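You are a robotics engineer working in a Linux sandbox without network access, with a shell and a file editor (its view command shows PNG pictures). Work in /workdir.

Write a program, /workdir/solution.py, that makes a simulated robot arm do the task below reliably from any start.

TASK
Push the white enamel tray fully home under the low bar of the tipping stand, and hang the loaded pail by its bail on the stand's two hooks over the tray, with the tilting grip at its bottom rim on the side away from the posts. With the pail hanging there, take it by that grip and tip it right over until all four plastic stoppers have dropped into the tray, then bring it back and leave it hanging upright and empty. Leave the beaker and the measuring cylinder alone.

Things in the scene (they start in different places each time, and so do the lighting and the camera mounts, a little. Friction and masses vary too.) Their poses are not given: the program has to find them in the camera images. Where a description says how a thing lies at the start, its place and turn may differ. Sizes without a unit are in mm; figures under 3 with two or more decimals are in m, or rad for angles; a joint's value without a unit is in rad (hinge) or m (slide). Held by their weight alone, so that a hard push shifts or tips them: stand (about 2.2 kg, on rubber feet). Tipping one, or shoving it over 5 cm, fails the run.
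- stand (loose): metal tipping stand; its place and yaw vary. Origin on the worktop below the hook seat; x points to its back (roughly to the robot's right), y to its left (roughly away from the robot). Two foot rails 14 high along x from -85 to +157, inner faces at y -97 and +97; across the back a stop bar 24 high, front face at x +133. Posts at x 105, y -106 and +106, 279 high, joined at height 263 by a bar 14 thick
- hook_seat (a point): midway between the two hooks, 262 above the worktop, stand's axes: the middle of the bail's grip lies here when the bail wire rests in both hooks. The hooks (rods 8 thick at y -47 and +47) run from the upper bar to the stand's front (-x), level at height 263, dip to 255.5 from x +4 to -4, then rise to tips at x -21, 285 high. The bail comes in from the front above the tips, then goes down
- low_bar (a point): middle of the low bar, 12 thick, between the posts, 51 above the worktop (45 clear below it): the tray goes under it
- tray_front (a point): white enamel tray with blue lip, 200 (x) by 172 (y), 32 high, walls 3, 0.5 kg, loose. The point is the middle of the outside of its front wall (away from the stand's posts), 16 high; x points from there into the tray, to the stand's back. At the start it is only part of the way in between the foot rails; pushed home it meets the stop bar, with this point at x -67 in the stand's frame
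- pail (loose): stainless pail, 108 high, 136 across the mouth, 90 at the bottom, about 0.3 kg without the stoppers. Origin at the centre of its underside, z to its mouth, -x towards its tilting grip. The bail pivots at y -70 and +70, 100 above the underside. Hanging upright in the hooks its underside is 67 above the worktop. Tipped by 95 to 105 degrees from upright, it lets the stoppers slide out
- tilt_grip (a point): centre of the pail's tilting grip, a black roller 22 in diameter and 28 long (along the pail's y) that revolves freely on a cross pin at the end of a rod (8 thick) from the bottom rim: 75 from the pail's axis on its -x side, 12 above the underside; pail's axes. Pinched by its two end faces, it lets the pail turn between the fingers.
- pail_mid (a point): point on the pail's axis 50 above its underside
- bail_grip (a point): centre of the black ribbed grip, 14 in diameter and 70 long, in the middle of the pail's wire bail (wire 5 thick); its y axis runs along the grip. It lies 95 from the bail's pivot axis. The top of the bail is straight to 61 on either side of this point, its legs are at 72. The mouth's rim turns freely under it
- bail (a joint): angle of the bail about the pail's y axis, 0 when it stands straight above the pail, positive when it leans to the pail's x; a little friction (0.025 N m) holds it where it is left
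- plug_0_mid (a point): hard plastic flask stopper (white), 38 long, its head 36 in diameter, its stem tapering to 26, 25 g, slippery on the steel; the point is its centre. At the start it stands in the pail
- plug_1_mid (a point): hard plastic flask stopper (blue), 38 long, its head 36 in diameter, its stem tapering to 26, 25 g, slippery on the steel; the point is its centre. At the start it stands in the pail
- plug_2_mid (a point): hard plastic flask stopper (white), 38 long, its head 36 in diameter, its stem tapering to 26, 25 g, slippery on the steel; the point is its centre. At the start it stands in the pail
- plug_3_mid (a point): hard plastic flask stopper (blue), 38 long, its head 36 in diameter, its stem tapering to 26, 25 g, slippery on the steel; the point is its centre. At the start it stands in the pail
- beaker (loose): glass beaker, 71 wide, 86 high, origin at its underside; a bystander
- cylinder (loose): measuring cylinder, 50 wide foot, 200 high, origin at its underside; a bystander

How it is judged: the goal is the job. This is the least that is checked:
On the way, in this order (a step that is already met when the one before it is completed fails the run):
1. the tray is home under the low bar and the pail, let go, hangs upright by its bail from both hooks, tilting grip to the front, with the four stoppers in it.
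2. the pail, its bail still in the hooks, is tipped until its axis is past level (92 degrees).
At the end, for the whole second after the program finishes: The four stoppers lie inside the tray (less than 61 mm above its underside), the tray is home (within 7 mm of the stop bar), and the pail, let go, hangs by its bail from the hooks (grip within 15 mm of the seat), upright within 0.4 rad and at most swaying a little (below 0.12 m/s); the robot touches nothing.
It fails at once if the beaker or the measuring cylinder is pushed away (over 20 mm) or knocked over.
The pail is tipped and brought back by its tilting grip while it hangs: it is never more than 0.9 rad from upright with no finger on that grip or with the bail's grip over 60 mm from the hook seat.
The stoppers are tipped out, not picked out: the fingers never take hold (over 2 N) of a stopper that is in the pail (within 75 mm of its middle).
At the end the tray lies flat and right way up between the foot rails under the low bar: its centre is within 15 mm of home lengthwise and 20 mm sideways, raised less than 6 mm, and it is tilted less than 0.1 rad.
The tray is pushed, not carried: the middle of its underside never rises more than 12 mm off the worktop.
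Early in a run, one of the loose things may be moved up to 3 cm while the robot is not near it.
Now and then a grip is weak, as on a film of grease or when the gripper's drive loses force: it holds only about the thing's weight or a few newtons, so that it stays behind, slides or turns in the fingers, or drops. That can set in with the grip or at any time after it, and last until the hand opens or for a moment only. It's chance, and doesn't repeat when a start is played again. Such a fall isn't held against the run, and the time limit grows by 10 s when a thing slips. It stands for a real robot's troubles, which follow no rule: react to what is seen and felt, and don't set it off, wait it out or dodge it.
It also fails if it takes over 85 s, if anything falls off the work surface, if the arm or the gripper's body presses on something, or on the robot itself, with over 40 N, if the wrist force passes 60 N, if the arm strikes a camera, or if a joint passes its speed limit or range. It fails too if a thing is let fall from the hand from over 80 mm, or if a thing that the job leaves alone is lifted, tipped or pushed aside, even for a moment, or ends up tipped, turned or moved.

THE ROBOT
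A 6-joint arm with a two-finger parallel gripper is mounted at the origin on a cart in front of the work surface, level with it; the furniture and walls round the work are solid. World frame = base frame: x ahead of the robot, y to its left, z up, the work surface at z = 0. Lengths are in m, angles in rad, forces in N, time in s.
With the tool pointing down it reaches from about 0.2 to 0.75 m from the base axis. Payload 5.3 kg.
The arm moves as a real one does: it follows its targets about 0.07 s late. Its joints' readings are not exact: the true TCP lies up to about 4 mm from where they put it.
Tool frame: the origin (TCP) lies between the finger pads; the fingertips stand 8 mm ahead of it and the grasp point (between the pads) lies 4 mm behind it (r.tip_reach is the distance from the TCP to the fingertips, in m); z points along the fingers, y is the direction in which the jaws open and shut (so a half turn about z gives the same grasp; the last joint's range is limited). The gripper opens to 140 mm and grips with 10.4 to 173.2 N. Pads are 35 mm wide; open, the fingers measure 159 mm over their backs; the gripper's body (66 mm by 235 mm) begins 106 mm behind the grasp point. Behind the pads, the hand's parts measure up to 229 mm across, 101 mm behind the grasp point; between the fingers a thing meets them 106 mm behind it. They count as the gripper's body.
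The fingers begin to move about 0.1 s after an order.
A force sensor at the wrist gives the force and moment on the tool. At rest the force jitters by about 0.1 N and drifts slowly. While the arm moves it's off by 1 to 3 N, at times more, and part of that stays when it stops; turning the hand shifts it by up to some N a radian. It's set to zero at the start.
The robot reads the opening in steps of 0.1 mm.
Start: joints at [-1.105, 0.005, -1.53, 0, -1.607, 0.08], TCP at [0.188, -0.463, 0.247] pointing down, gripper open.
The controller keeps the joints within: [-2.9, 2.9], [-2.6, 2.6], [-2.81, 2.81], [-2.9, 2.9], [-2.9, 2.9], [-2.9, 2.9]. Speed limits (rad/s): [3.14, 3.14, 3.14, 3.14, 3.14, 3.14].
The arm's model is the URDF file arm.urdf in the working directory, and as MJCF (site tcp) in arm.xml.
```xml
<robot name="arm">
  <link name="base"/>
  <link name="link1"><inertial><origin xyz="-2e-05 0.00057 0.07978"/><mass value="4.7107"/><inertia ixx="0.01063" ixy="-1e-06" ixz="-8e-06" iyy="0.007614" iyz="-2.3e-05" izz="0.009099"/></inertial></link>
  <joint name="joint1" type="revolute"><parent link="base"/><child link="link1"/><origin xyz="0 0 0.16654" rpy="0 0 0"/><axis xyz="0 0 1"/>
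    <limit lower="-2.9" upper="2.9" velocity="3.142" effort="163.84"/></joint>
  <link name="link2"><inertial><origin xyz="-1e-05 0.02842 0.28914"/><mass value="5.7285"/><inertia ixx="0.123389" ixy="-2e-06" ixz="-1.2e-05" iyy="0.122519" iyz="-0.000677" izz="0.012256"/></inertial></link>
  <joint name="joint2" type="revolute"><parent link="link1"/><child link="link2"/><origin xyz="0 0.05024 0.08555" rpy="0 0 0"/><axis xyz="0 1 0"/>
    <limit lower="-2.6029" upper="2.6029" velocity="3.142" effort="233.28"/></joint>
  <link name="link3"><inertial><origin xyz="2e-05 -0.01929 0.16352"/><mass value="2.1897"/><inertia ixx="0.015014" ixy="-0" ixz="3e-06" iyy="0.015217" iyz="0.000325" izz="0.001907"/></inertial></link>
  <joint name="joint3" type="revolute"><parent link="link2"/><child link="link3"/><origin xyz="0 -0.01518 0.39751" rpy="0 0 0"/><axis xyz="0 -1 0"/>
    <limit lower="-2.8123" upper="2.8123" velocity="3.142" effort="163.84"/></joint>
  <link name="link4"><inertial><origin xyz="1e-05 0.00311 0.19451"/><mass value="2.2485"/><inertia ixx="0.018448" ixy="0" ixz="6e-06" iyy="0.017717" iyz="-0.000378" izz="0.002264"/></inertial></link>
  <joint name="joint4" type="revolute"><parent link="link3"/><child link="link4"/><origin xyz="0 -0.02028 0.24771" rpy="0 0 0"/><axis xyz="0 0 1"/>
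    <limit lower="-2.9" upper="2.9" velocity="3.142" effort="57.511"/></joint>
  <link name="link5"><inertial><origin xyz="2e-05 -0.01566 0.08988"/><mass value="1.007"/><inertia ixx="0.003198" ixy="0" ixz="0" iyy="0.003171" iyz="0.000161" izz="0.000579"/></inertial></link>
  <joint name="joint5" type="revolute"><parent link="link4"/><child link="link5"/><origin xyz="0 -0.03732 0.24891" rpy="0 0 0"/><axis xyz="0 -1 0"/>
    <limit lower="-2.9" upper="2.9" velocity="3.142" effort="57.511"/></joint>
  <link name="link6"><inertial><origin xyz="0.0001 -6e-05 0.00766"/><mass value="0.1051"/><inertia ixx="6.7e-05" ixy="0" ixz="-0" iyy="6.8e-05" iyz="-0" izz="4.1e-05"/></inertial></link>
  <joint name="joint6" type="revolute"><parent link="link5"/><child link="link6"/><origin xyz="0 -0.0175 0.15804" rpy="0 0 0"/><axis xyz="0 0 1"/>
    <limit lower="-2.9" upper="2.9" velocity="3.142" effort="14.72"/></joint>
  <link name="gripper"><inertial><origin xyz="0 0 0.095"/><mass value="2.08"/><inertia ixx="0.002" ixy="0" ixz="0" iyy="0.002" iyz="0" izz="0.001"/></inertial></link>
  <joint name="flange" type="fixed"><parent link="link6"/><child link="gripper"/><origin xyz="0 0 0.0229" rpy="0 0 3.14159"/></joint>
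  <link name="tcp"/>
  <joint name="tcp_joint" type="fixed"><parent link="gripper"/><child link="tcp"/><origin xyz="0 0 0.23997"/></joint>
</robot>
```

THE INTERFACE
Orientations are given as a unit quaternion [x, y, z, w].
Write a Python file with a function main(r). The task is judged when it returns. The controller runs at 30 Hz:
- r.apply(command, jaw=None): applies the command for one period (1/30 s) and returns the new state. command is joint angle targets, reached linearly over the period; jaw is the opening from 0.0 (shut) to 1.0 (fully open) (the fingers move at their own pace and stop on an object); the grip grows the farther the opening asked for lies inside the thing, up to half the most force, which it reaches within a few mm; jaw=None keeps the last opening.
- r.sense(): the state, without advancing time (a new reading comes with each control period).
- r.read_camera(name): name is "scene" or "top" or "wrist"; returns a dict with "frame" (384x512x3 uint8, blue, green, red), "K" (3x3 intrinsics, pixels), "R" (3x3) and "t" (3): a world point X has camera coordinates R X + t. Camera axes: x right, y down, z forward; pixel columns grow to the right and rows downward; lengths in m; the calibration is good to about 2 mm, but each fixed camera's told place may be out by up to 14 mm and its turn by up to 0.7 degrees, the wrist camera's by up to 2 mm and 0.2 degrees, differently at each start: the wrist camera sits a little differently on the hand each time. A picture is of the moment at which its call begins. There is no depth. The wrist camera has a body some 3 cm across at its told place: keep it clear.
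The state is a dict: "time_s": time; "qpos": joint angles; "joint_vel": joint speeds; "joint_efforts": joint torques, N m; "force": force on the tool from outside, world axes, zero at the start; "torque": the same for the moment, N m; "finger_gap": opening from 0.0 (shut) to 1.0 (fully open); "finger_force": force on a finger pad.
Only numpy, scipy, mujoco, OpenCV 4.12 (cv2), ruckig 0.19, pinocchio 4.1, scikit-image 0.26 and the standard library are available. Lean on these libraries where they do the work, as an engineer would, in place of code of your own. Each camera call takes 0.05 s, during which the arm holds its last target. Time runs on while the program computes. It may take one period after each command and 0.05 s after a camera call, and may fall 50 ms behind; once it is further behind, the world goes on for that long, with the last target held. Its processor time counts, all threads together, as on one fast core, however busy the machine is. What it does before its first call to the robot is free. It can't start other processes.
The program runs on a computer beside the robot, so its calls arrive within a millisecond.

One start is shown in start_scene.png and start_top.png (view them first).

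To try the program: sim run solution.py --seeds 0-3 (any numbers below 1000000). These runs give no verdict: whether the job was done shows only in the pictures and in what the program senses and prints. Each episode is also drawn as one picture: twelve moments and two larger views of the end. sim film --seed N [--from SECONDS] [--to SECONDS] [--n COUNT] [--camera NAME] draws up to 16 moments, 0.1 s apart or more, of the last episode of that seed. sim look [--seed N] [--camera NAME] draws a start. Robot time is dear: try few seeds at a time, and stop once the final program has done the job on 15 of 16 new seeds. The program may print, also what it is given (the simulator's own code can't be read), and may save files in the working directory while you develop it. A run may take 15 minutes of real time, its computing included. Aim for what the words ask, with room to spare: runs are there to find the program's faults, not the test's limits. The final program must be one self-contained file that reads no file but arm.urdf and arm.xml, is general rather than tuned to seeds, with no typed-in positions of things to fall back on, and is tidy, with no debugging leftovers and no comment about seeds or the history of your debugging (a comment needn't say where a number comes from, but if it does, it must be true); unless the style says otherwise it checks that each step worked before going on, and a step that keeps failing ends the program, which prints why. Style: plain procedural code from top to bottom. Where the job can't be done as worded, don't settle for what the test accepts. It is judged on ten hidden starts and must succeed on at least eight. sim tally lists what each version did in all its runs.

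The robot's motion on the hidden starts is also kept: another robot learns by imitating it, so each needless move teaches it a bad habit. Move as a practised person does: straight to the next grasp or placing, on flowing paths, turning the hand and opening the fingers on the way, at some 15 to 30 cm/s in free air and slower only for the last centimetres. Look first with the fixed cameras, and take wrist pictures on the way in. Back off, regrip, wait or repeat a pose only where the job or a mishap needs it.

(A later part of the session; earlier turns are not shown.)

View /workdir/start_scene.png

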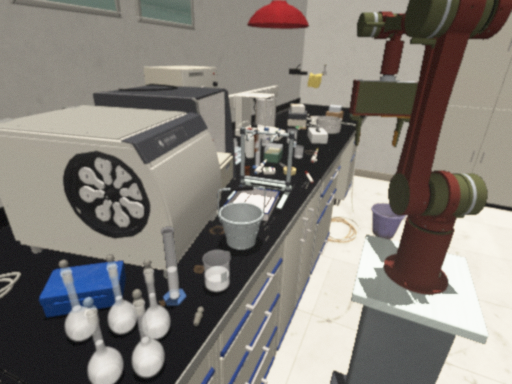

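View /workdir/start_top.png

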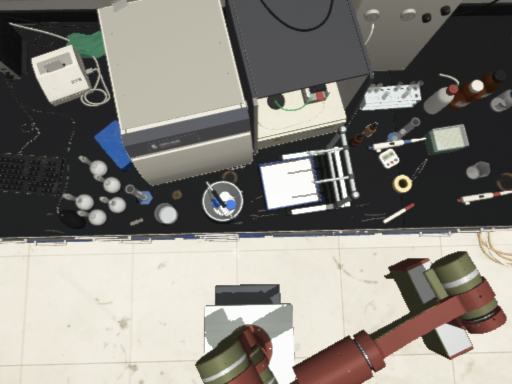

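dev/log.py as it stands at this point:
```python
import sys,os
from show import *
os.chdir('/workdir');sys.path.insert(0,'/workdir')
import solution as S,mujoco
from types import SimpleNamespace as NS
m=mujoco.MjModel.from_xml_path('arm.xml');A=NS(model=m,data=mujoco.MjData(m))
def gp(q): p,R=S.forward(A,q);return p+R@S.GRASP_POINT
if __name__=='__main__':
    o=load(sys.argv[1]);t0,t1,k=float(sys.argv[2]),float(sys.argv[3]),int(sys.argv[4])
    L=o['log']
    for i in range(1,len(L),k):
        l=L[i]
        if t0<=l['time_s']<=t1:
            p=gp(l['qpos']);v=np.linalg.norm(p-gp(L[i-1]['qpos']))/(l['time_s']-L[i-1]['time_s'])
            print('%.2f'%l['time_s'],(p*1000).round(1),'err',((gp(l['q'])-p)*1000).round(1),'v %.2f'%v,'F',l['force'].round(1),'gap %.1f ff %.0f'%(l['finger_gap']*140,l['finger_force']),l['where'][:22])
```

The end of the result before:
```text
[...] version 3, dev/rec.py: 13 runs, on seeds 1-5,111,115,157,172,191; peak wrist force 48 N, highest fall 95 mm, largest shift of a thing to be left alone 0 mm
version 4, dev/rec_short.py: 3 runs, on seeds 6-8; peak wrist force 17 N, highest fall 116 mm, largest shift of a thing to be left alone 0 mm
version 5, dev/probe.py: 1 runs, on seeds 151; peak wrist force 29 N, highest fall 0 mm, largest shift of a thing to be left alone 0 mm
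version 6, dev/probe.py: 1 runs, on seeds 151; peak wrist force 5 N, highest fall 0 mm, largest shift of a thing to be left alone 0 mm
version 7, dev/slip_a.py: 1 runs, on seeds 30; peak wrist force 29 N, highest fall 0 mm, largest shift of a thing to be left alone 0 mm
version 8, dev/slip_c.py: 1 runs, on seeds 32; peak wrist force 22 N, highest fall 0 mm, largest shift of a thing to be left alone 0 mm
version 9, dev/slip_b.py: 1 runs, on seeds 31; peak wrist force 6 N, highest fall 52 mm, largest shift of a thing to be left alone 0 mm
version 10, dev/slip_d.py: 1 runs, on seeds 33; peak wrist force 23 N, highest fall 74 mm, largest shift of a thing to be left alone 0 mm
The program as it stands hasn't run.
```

```bash
cd /workdir/dev && cat show.py cmp.py trayfit.py; echo; python3 log.py 22068945887 9 16 3 | grep -E "push|feel" | head -60
```

```bash
cd /workdir/dev && python3 log.py 22068949359 12 30 2 | tail -40; cat fake.py clear.py
```

```text
from common import *
import sys
np.set_printoptions(precision=2,suppress=True,linewidth=200)
def load(tag=''): return pickle.load(open(sorted(glob.glob('/workdir/data/run_*%s.pkl'%tag))[-1],'rb'))
if __name__=='__main__':
    o=load(sys.argv[1] if len(sys.argv)>1 else '');ims=[]
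    for c in o['pics']:
        im=c['frame'].copy();cv2.putText(im,'%d %s %.1f'%(len(ims),c['where'],c['s']['time_s']),(5,375),0,.6,(0,255,255));ims.append(im)
    cv2.imwrite('/tmp/a.png',tile(ims,4))
from show import *
# rows of selected pictures from several runs
sel=sys.argv[1].split(',');ims=[]
for tag in sys.argv[2:]:
    o=load(tag)
    for w in sel:
        name,_,k=w.partition(':');c=[c for c in o['pics'] if c['where']==name]
        if not c: ims.append(np.zeros((310,512,3),'u1'));continue
        c=c[int(k or 0)];im=c['frame'][:310].copy();cv2.putText(im,'%s %s %.1f'%(tag[-5:],c['where'],c['s']['time_s']),(5,302),0,.5,(0,255,255));ims.append(im)
cv2.imwrite('/tmp/a.png',tile(ims,4))
from log import *
import cv2
class FakeR:
    tip_reach=.008
    def __init__(s,c): s.c=c
    def read_camera(s,n): return s.c
def view(c):
    A.robot=FakeR(c);A.state=c['s'];return S.look(A,c['name'])
def stand_of(o):
    top=view(o['pics'][0]);st,tr,_=S.find_stand_and_tray(top)
    v=view([c for c in o['pics'] if c['where']=='carry'][-1])
    return S.refine(v,v.grey,S.stand_model,S.search(v,v.grey,S.stand_model,st,S.around(.06)),[.01,.01,.003,.05])[0]
if __name__=='__main__':
  np.set_printoptions(precision=4)
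  for tag in sys.argv[1:]:
    o=load(tag);st=stand_of(o);v=view([c for c in o['pics'] if c['where'] in('tip','pour')][-1])
    s2,a=S.refine(v,v.grey,S.stand_model,st,[.005,.005,.003,.02])
    t=np.r_[S.to_world(s2,-.067),s2[3]];t=S.search(v,v.blue,S.tray_model,t,{0:(.012,.003),1:(.012,.003),3:(.1,.02)})
    t,b=S.refine(v,v.blue,S.tray_model,t,[.005,.005,0,.03])
    print(tag,'stand shift',S.to_local(st,s2),round(s2[3]-st[3],3),round(a,2),'tray',S.to_local(s2,t),round(t[3]-s2[3],3),round(b,2))

10.43 [534.4 -80.7 248.6] err [ 0.1  4.3 -3. ] v 0.09 F [ 0.5 -1.4  1.6] gap 18.0 ff 0 push_tray/run/step/app
10.53 [533.1 -74.4 243.9] err [ 0.4  3.  -5.1] v 0.06 F [-0.4  0.8  0. ] gap 18.0 ff 0 push_tray/run/step/app
10.62 [532.9 -71.3 235.4] err [  0.1   2.6 -11.1] v 0.12 F [ 0.5 -0.2  0.8] gap 18.0 ff 0 push_tray/run/step/app
10.72 [532.5 -67.9 218.6] err [ -0.1   2.2 -18. ] v 0.19 F [-0.2 -0.1  1.4] gap 18.0 ff 0 push_tray/run/step/app
10.82 [532.2 -64.6 194.4] err [ -0.5   2.6 -22.9] v 0.27 F [-0.1 -0.9  0.3] gap 18.0 ff 0 push_tray/run/step/app
10.93 [531.5 -61.3 165.1] err [ -0.6   3.  -23.4] v 0.30 F [-0.4 -0.1 -0. ] gap 18.0 ff 0 push_tray/run/step/app
11.03 [531.  -57.8 135.3] err [ -0.8   3.3 -23.3] v 0.30 F [0.7 0.2 0.4] gap 18.0 ff 0 push_tray/run/step/app
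11.12 [530.7 -54.3 105.7] err [ -1.2   3.6 -23.2] v 0.30 F [ 1.2 -0.2 -0.5] gap 18.0 ff 0 push_tray/run/step/app
11.22 [530.2 -51.1  77.1] err [ -1.3   3.7 -20. ] v 0.28 F [-0.6  0.2 -1.7] gap 18.0 ff 0 push_tray/run/step/app
11.32 [529.6 -48.8  54.6] err [ -1.1   3.4 -13.8] v 0.20 F [-0.1 -0.5 -2.1] gap 18.0 ff 0 push_tray/run/step/app
11.43 [529.4 -47.5  41.9] err [-1.1  2.9 -7.7] v 0.09 F [-1.  -0.7 -2. ] gap 18.0 ff 0 push_tray/feel_for/run
11.53 [529.8 -46.6  37.5] err [-1.   0.  -4.1] v 0.03 F [-0.5 -0.1 -1.2] gap 18.0 ff 0 push_tray/feel_for/run
11.62 [529.  -49.3  34.4] err [ 1.4 -4.4 -1.1] v 0.08 F [-1.8  1.  -0.7] gap 18.0 ff 0 push_tray/feel_for/run
11.72 [529.4 -57.2  32. ] err [ 3.4 -6.9  1. ] v 0.09 F [-0.5  1.1 -1.2] gap 18.0 ff 0 push_tray/feel_for/run
11.82 [532.6 -66.3  31.8] err [ 2.7 -8.6  1. ] v 0.10 F [-2.   2.4 -0.1] gap 18.0 ff 1 push_tray/feel_for/run
11.93 [536.3 -75.9  31.8] err [ 1.4 -9.7  0.7] v 0.10 F [-2.3  1.4 -1.7] gap 18.0 ff 1 push_tray/feel_for/run
12.03 [539.1 -86.5  31.8] err [ 1.  -9.8  0.6] v 0.11 F [-1.5  2.9 -0.8] gap 18.0 ff 1 push_tray/feel_for/run
12.12 [541.9 -95.3  31.5] err [-0.1 -8.1  0.7] v 0.09 F [-8.6 14.   7.7] gap 18.0 ff 9 push_tray/feel_for/pau
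12.22 [542.8 -98.3  31.5] err [-1.  -5.1  0.7] v 0.01 F [-11.2  17.    8. ] gap 18.0 ff 10 push_tray/run/step/app
12.32 [542.7 -98.3  31.5] err [-1.4 -3.3  0.7] v 0.00 F [-9.6 18.   8. ] gap 18.0 ff 10 push_tray/run/step/app
12.43 [541.8 -97.3  31. ] err [-1.4 -0.   1.2] v 0.03 F [-1.  -0.2 -0.7] gap 18.0 ff 0 push_tray/run/step/app
12.53 [540.8 -94.4  31. ] err [-1.5  1.9  1.2] v 0.03 F [-0.7 -0.5 -0. ] gap 18.0 ff 0 push_tray/run/step/app
12.62 [540.6 -90.9  31.7] err [-2.1  1.5  0.5] v 0.04 F [-0.   0.7  0.7] gap 18.0 ff 0 push_tray/run/step/app
12.72 [539.8 -89.1  31.9] err [-1.4  0.2  0.3] v 0.01 F [-0.7  0.6 -0.2] gap 18.0 ff 0 push_tray/run/step/app
12.82 [539.2 -88.8  31.8] err [-0.7 -0.2  0.3] v 0.00 F [-0.3  0.7 -0.4] gap 18.0 ff 0 push_tray/feel_for/run
12.93 [538.9 -89.2  31.8] err [ 0.4 -3.5  0.3] v 0.01 F [0.1 2.3 0. ] gap 18.0 ff 0 push_tray/feel_for/run
13.03 [538.7 -95.   32.1] err [ 2.6 -6.3 -0.1] v 0.08 F [-1.8  0.6  0.2] gap 18.0 ff 0 push_tray/feel_for/run
13.12 [ 540.8 -102.3   32.1] err [ 2.1 -6.2 -0.2] v 0.07 F [-9.9 15.   8. ] gap 18.0 ff 9 push_tray/feel_for/pau
13.22 [ 541.6 -104.8   32.2] err [ 1.3 -3.5 -0.3] v 0.01 F [-10.3  16.7   6.6] gap 18.0 ff 10 push_tray/run/step/app
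13.32 [ 541.5 -104.9   32.2] err [ 1.  -1.8 -0.3] v 0.00 F [-9.  17.5  6.5] gap 18.0 ff 9 push_tray/run/step/app
13.43 [ 540.8 -103.8   31.8] err [0.8 1.5 0.1] v 0.03 F [-0.6 -0.9 -0.3] gap 18.0 ff 0 push_tray/run/step/app
13.53 [ 540.4 -100.5   31.9] err [ 0.  3. -0.] v 0.04 F [-0.5 -0.1 -0.4] gap 18.0 ff 0 push_tray/run/step/app
13.62 [540.7 -96.7  32.4] err [-1.   2.2 -0.5] v 0.04 F [-0.6  0.7  0.1] gap 18.0 ff 0 push_tray/run/step/app
13.72 [540.8 -94.5  32.5] err [-1.2  0.6 -0.6] v 0.01 F [-0.6  0.2 -0.1] gap 18.0 ff 0 push_tray/run/step/app
13.82 [540.4 -94.1  32.1] err [-0.8 -0.  -0.2] v 0.01 F [-0.9  0.2 -0.1] gap 18.0 ff 0 push_tray/feel_for/run
13.93 [540.2 -94.3  32. ] err [ 0.2 -3.4 -0.1] v 0.01 F [-0.3  2.3 -0.2] gap 18.0 ff 0 push_tray/feel_for/run
14.03 [ 539.5 -100.4   31.7] err [ 3. -6.  0.] v 0.08 F [-0.9  0.4  0.2] gap 18.0 ff 0 push_tray/feel_for/run
14.12 [ 540.8 -108.1   31.4] err [ 3.3 -5.4  0.3] v 0.07 F [-10.3  16.3  10.5] gap 18.0 ff 10 push_tray/feel_for/pau
14.22 [ 541.5 -110.6   31.5] err [ 2.6 -2.8  0.2] v 0.01 F [-10.8  17.9   9.1] gap 18.0 ff 10 push_tray/run/step/app
14.32 [ 541.5 -110.6   31.5] err [ 2.2 -1.1  0.2] v 0.00 F [-10.9  18.1   9.1] gap 18.0 ff 10 push_tray/run/step/app
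14.43 [ 541.7 -109.2   31.5] err [0.9 1.8 0.2] v 0.03 F [ 0.1 -0.4  0.2] gap 18.0 ff 0 push_tray/run/step/app
14.53 [ 541.6 -105.7   31.6] err [-0.1  3.1  0.1] v 0.04 F [-0.6 -0.2 -0. ] gap 18.0 ff 0 push_tray/run/step/app
14.62 [ 542.  -101.8   32.1] err [-1.1  2.3 -0.4] v 0.04 F [-0.8  0.5 -0.1] gap 18.0 ff 0 push_tray/run/step/app
14.72 [541.5 -99.7  31.6] err [-0.7  0.8  0.1] v 0.02 F [-0.3  0.4 -0.6] gap 18.0 ff 0 push_tray/run/step/app
14.82 [540.9 -99.3  31. ] err [-0.1  0.1  0.7] v 0.01 F [-0.4  0.1 -0.4] gap 18.0 ff 0 push_tray/feel_for/run
14.93 [540.8 -99.5  30.9] err [ 0.9 -3.3  0.7] v 0.01 F [-0.3  1.8 -0.5] gap 18.0 ff 0 push_tray/feel_for/run
15.03 [ 539.8 -105.7   31. ] err [ 3.8 -5.7  0.6] v 0.09 F [-1.5  0.8 -0.4] gap 18.0 ff 0 push_tray/feel_for/run
15.12 [ 540.4 -113.9   31. ] err [ 4.8 -4.6  0.5] v 0.07 F [-10.3  16.9  10.6] gap 18.0 ff 10 push_tray/feel_for/pau
15.22 [ 540.8 -116.6   31.1] err [ 4.5 -1.8  0.5] v 0.01 F [-10.2  17.4   7.6] gap 18.0 ff 10 push_tray/run/step/app
15.32 [ 540.8 -116.6   31.1] err [ 4.  -0.1  0.5] v 0.00 F [-10.2  17.5   7.6] gap 18.0 ff 10 push_tray/run/step/app
15.43 [ 541.1 -115.2   31.1] err [2.8 2.8 0.4] v 0.03 F [-0.4 -1.   0.3] gap 18.0 ff 0 push_tray/run/step/app
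15.53 [ 542.6 -110.9   31.8] err [ 0.1  3.3 -0.2] v 0.05 F [-0.7 -0.1 -0.7] gap 18.0 ff 0 push_tray/run/step/app
15.62 [ 544.1 -106.5   32.5] err [-2.  2. -1.] v 0.04 F [-0.2  0.1  0.2] gap 18.0 ff 0 push_tray/run/step/app
15.72 [ 543.  -104.5   31.7] err [-1.1  0.6 -0.1] v 0.02 F [-0.5  0.  -0.5] gap 18.0 ff 0 push_tray/run/step/app
```

```text
12.99 [ 556.1 -192.8  295.7] err [-2.1  8.1 -3.1] v 0.14 F [ 0.2 -1.   0. ] gap 44.0 ff 0 come_round/run/step/ap
13.06 [ 553.5 -184.1  291.9] err [-2.1  8.  -2.9] v 0.15 F [-0.2 -0.2 -0.3] gap 44.0 ff 0 come_round/run/step/ap
13.12 [ 550.8 -175.6  288.3] err [-2.1  7.9 -2.9] v 0.14 F [-0.2  0.1 -0.5] gap 44.0 ff 0 come_round/run/step/ap
13.19 [ 548.1 -167.1  284.8] err [-2.1  7.9 -3. ] v 0.14 F [-0.2 -0.4  0.5] gap 44.0 ff 0 come_round/run/step/ap
13.26 [ 545.5 -158.6  281.4] err [-2.1  7.9 -3.1] v 0.14 F [-1.1 -0.5 -0.2] gap 44.0 ff 0 come_round/run/step/ap
13.32 [ 542.6 -151.   277.9] err [-1.8  8.8 -3.2] v 0.13 F [-1.2 -0.9 -1.1] gap 44.0 ff 0 come_round/run/step/ap
13.39 [ 539.6 -143.8  274.5] err [-1.4 10.  -3.3] v 0.13 F [-1.2 -0.1 -0.8] gap 40.6 ff 0 come_round/run/step/ap
13.46 [ 537.  -135.6  271.1] err [-1.4 10.3 -3.5] v 0.14 F [-0.7 -1.5 -0.3] gap 26.3 ff 0 come_round/run/step/ap
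13.53 [ 535.2 -124.7  267.9] err [-2.3  7.9 -3.8] v 0.18 F [ 0.3 -0.5  0.2] gap 20.1 ff 0 come_round/run/step/ap
13.59 [ 532.8 -115.   264.5] err [-2.5  6.7 -3.9] v 0.15 F [ 1.1 -1.3 -0.7] gap 18.4 ff 0 come_round/run/step/ap
13.66 [ 530.  -106.6  260.9] err [-2.4  6.8 -3.9] v 0.14 F [-0.4 -0.9 -1.1] gap 18.1 ff 0 come_round/run/step/ap
13.72 [527.1 -98.4 257.4] err [-1.8  6.2 -3.6] v 0.14 F [-0.7  0.1 -0.7] gap 18.0 ff 0 come_round/run/step/ap
13.79 [524.5 -91.1 254.2] err [-1.2  5.6 -3.2] v 0.12 F [-0.3  0.7 -1. ] gap 18.0 ff 0 come_round/run/step/ap
13.86 [522.2 -84.7 251.3] err [-0.8  5.2 -2.9] v 0.11 F [-0.8  0.9 -1. ] gap 18.0 ff 0 come_round/run/step/ap
13.97 [519.4 -78.9 248.5] err [ 0.3  4.9 -2.5] v 0.05 F [-0.5 -7.2  0.8] gap 18.0 ff 0 push_tray/run/step/app
14.04 [518.9 -72.8 246.6] err [-0.5  3.  -3.3] v 0.10 F [ 0.7  2.5 -0.7] gap 18.0 ff 0 push_tray/run/step/app
14.11 [517.7 -70.2 243.8] err [ 0.   2.6 -5.5] v 0.05 F [-0.4  1.7 -0. ] gap 18.0 ff 0 push_tray/run/step/app
14.18 [517.5 -69.  239.3] err [-0.   2.3 -9.7] v 0.08 F [-0.4  1.1  1.8] gap 18.0 ff 0 push_tray/run/step/app
14.24 [517.5 -67.7 230.7] err [ -0.1   1.3 -13.8] v 0.15 F [0.7 1.3 1.6] gap 18.0 ff 0 push_tray/run/step/app
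14.31 [517.6 -66.8 218.4] err [ -0.1   0.6 -18.4] v 0.20 F [-0.6  1.   0.8] gap 18.0 ff 0 push_tray/run/step/app
14.38 [517.8 -66.4 203. ] err [ -0.4   0.6 -22.4] v 0.24 F [0.1 1.2 1.8] gap 18.0 ff 0 push_tray/run/step/app
14.44 [518.  -66.3 184.5] err [ -0.5   0.8 -23.8] v 0.29 F [0.9 0.  0.2] gap 18.0 ff 0 push_tray/run/step/app
14.51 [518.1 -66.2 164.6] err [ -0.6   1.  -23.9] v 0.30 F [ 0.   0.3 -0.1] gap 18.0 ff 0 push_tray/run/step/app
14.57 [518.2 -66.  144.5] err [ -0.7   1.1 -23.9] v 0.30 F [ 0.4 -0.3 -0.4] gap 18.0 ff 0 push_tray/run/step/app
14.64 [518.5 -65.7 124.5] err [ -1.    1.1 -23.9] v 0.30 F [ 0.7 -0.5 -0. ] gap 18.0 ff 0 push_tray/run/step/app
14.71 [518.8 -65.2 104.6] err [ -1.3   0.9 -23.6] v 0.30 F [ 0.3  0.2 -0.9] gap 18.0 ff 0 push_tray/run/step/app
14.78 [519.  -64.6  85. ] err [ -1.5   0.6 -21.8] v 0.29 F [ 0.5  0.5 -1.7] gap 18.0 ff 0 push_tray/run/step/app
14.84 [519.  -63.8  67.5] err [ -1.6   0.  -18.1] v 0.25 F [-0.1  2.1 -2.3] gap 18.0 ff 0 push_tray/run/step/app
14.91 [519.1 -63.1  53.7] err [ -1.6  -0.6 -13.7] v 0.19 F [-0.3  1.  -2.3] gap 18.0 ff 0 push_tray/run/step/app
14.97 [519.1 -62.7  44.3] err [-1.6 -0.9 -9.4] v 0.12 F [ 0.6  0.5 -3. ] gap 18.0 ff 0 push_tray/run/step/app
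15.04 [519.3 -62.4  39.2] err [-1.7 -1.3 -5.9] v 0.06 F [ 0.1  1.1 -1.7] gap 18.0 ff 0 push_tray/feel_for/run
15.11 [519.4 -62.8  36.9] err [-1.3 -2.7 -3.9] v 0.03 F [-0.3  1.6 -0.3] gap 18.0 ff 0 push_tray/feel_for/run
15.18 [518.3 -65.9  34.2] err [ 1.1 -3.8 -1.3] v 0.08 F [-1.2  0.5 -1.5] gap 18.0 ff 0 push_tray/feel_for/run
15.24 [518.6 -70.3  32.3] err [ 2.7 -5.5  0.5] v 0.07 F [-1.4  0.4 -1.4] gap 18.0 ff 0 push_tray/feel_for/run
15.31 [521.6 -75.4  32.3] err [ 1.8 -7.4  0.3] v 0.10 F [-0.5  1.2 -0.6] gap 18.0 ff 0 push_tray/feel_for/run
15.38 [524.1 -81.8  32.2] err [ 1.5 -8.   0.2] v 0.10 F [-2.3  4.7  0.2] gap 18.0 ff 2 push_tray/feel_for/run
15.44 [526.4 -88.7  32. ] err [ 1.4 -8.   0.2] v 0.11 F [-2.5  5.1  0.3] gap 18.0 ff 2 push_tray/feel_for/run
15.51 [528.6 -95.8  31.8] err [ 1.4 -7.9  0.2] v 0.11 F [-2.8  4.6  0.7] gap 18.0 ff 2 push_tray/feel_for/run
15.57 [ 530.8 -102.9   31.7] err [ 1.3 -7.9  0.1] v 0.11 F [-2.4  4.9  1.1] gap 18.0 ff 2 push_tray/feel_for/run
15.64 [ 532.9 -109.1   31.4] err [ 1.4 -8.7  0.2] v 0.09 F [-21.4  33.9  19. ] gap 18.0 ff 18 push_tray/feel_for/run
# kinematic dry run of the motion over the scanned starts, with perception stubbed
import sys,os,pickle;os.chdir('/workdir');sys.path[:0]=['/workdir','/workdir/dev']
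import numpy as np,solution as S,clear as C
from types import SimpleNamespace as NS
from multiprocessing import Pool
np.set_printoptions(precision=3,suppress=True,linewidth=200)
class R:
    tip_reach=.008
    def __init__(s): s.q=np.array([-1.105,.005,-1.53,0,-1.607,.08]);s.t=0;s.g=1;s.log=[]
    def sense(s): return dict(qpos=s.q,finger_gap=s.g,force=np.zeros(3),time_s=s.t)
    def apply(s,q,jaw):
        s.v=abs(q-s.q).max()*30;s.q=q;s.t+=1/30
        lo={6:.1,20:.2}.get(round(jaw*140),0);s.g=max(s.g+np.clip(jaw-s.g,-.05,.05),lo)
        f=sys._getframe(1);arm=f.f_locals['arm'];n=[]
        while f.f_code.co_name!='main':n.append(f.f_code.co_name);f=f.f_back
        s.log.append(('tip' if 'swing' in n else 'carry' if 'carry' in n else n[-1],arm.hand.copy(),q,s.v,s.g*.14));return s.sense()
ff=S.feel_for
S.feel_for=lambda a,h,*k,**w:ff(a,h-np.r_[k[1]*(.01 if k[1][2]==0 and not w else 0),0,0,0],*k,**w) or not w
def one(row):
    n,st,tray,pail,_,_,cr=row
    if n%2: pail=S.half_turned(pail)
    S.survey=lambda a:(0,st.copy(),tray,pail);S.look=lambda *a:NS(grey=0,blue=0);S.fit_pail=lambda v,p,r:(p,1);S.stem_vote=lambda *a:1;S.crampedness=lambda *a:cr
    S.search=lambda v,i,m,p,g:p;S.refine=lambda v,i,m,p,g:(p,1);S.print=lambda *a:print(n,*a) if a[0]=='Stopped:' else 0
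    S.fit_hanging_pail=lambda v,s:(np.r_[S.to_world(s,0,.003-.005*cr,.167),s[3],0,-.06],1);S.stoppers_inside=lambda *a:False
    r=R();S.main(r);out={};cam=lip=9
    for w,h,q,v,g in r.log[::2]:
        out[w]=min(out.get(w,9),C.furn(C.hand(h)))
        cam=min(cam,C.hooks(C.local(C.hand(h,C.CAM[None]),st)-[0,.003,0])-.015)
        if w=='empty_pail': lip=min(lip,C.seg(C.local(C.hand(h,C.fingers(g)),st),(-.065,-.08,.03),(-.065,.08,.03)).min()-.002)
    return n,cr,r.t,np.abs([l[2] for l in r.log]).max(0),out,cam,lip
res=Pool(4).map(one,pickle.load(open('data/looks.pkl','rb')))
print('joints',np.max([r[3] for r in res],0),'time',np.percentile([r[2] for r in res],[0,50,100]),'cramped',np.histogram([r[1] for r in res],[0,.01,.5,.99,1])[0])
for k in res[0][4]: print(k,[(r[0],round(r[4][k]*1e3),round(float(r[1]),1)) for r in sorted([r for r in res if k in r[4]],key=lambda r:r[4][k])[:14]])
print('cam',np.percentile([r[5]*1e3 for r in res],[0,10,25,50]),'lip',min(r[6] for r in res))
import numpy as np,itertools
from scipy.spatial.transform import Rotation as Rot
def rot(p): return Rot.from_euler('ZXY',p[3:]).as_matrix()@np.diag([1.,-1,-1])
def box(a,b,n): return np.array(list(itertools.product(*[np.linspace(x,y,k) for x,y,k in zip(a,b,n)])))
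# relative to the grasp point
BODY=np.vstack([box((-.033,-.1175,-.106),(.033,.1175,-.218),(3,11,12)),box((-.026,-.1145,-.101),(.026,.1145,-.101),(3,11,1)),box((-.03,-.03,-.22),(.03,.03,-.42),(2,2,6))])
CAM=np.array([.0847,-.0245,-.1943])
def fingers(g): return np.vstack([box((-.0175,s*g/2,.012),(.0175,s*(g/2+.008),-.1),(2,2,30)) for s in(-1,1)])
def obb(P,a,b,depth,h,prof=None):
    a=np.array(a);b=np.array(b);u=(b-a);L=np.linalg.norm(u);u/=L;n=np.array([u[1],-u[0]])
    if n[0]<0:n=-n
    off=np.interp(P[:,2],*prof) if prof else 0
    q=np.c_[(P[:,:2]-a)@u-L/2,(P[:,:2]-a)@n-off-depth/2,P[:,2]];d=np.abs(q)-[L/2,depth/2,h]
    return (np.linalg.norm(np.maximum(d,0),axis=1)+np.minimum(d.max(1),0)).min()
def furn(P): return min(obb(P,(.669,-.028),(.5845,.36),.5,.388),obb(P,(.706,-.03),(.785,-.38),.4,.43),obb(P,(.708,-.03),(.710,-.042),.4,.43))
def hand(p,pts=BODY): return pts@rot(p).T+p[:3]
def local(P,st):
    c,s=np.cos(st[3]),np.sin(st[3]);d=P-st[:3];return np.c_[d[:,0]*c+d[:,1]*s,-d[:,0]*s+d[:,1]*c,d[:,2]]
def seg(P,a,b):
    a=np.array(a);d=np.array(b)-a;t=np.clip((P-a)@d/(d@d),0,1);return np.linalg.norm(P-a-t[:,None]*d,axis=1)
def hooks(L):
    Q=np.c_[L[:,0],abs(L[:,1]),L[:,2]]
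    return min(seg(Q,(-.021,.047,.285),(-.012,.047,.262)).min()-.004,seg(Q,(-.008,.047,.257),(.105,.047,.263)).min()-.004,seg(Q,(0,0,.262),(0,.035,.262)).min()-.007)
def pail(L,tilt,px=0):
    Q=Rot.from_euler('y',-tilt).apply(L-[px,0,.167]);r=np.hypot(Q[:,0],Q[:,1]);z=Q[:,2]+.1;zz=np.clip(z,0,.108)
    return min(np.hypot(np.maximum(r-(.045+zz*.213),0),z-zz).min(),(np.hypot(r-.068,z-.108)-.0025).min())
def W(st,x,y,z,dy,r,p):
    c,s=np.cos(st[3]),np.sin(st[3]);return np.array([st[0]+c*x-s*y,st[1]+s*x+c*y,z,st[3]+dy,r,p])
if __name__=='__main__':
    import pickle
    S=[r[1] for r in pickle.load(open('/workdir/data/looks.pkl','rb'))];S=[s for s in S if s[1]>-.225]
    def rep(name,x,z,r,p,g,tilt=-.06,px=0):
        f=np.sort([1000*furn(hand(W(s,x,0,z,0,r,p))) for s in S]);h=np.array([x,0,z,0,r,p])
        print(name,'r %.2f p %.2f'%(r,p),'furn',f[:8].round(),'cam %.0f'%(1000*(min(hooks(hand(h,CAM[None])),pail(hand(h,CAM[None]),tilt,px))-.015)),'body %.0f'%(1000*min(hooks(hand(h)),pail(hand(h),tilt,px))),'fing %.0f'%(1000*pail(hand(h,fingers(g)),tilt,px)))
    for p in(-.35,-.3,-.28,-.26,-.24): rep('roller',-.069,.075,0,p,.028)
    for r in(.08,.25,.33,.4):
        for p in (-.32,-.26): rep('push1',-.086,.027,r,p,.018)
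    for r in(.45,.55): rep('push0',-.19,.027,r,-.32,0)
    for th in(.1,.25,.45,.7,.9,1.2,1.6,1.95):
        R=Rot.from_euler('y',th).apply([-.075,0,-.088])
        for p in(-.25,-.15,-.05,.05,.15): rep('tip %.2f'%th,R[0],R[2]+.167,0,p,.028,th)
```

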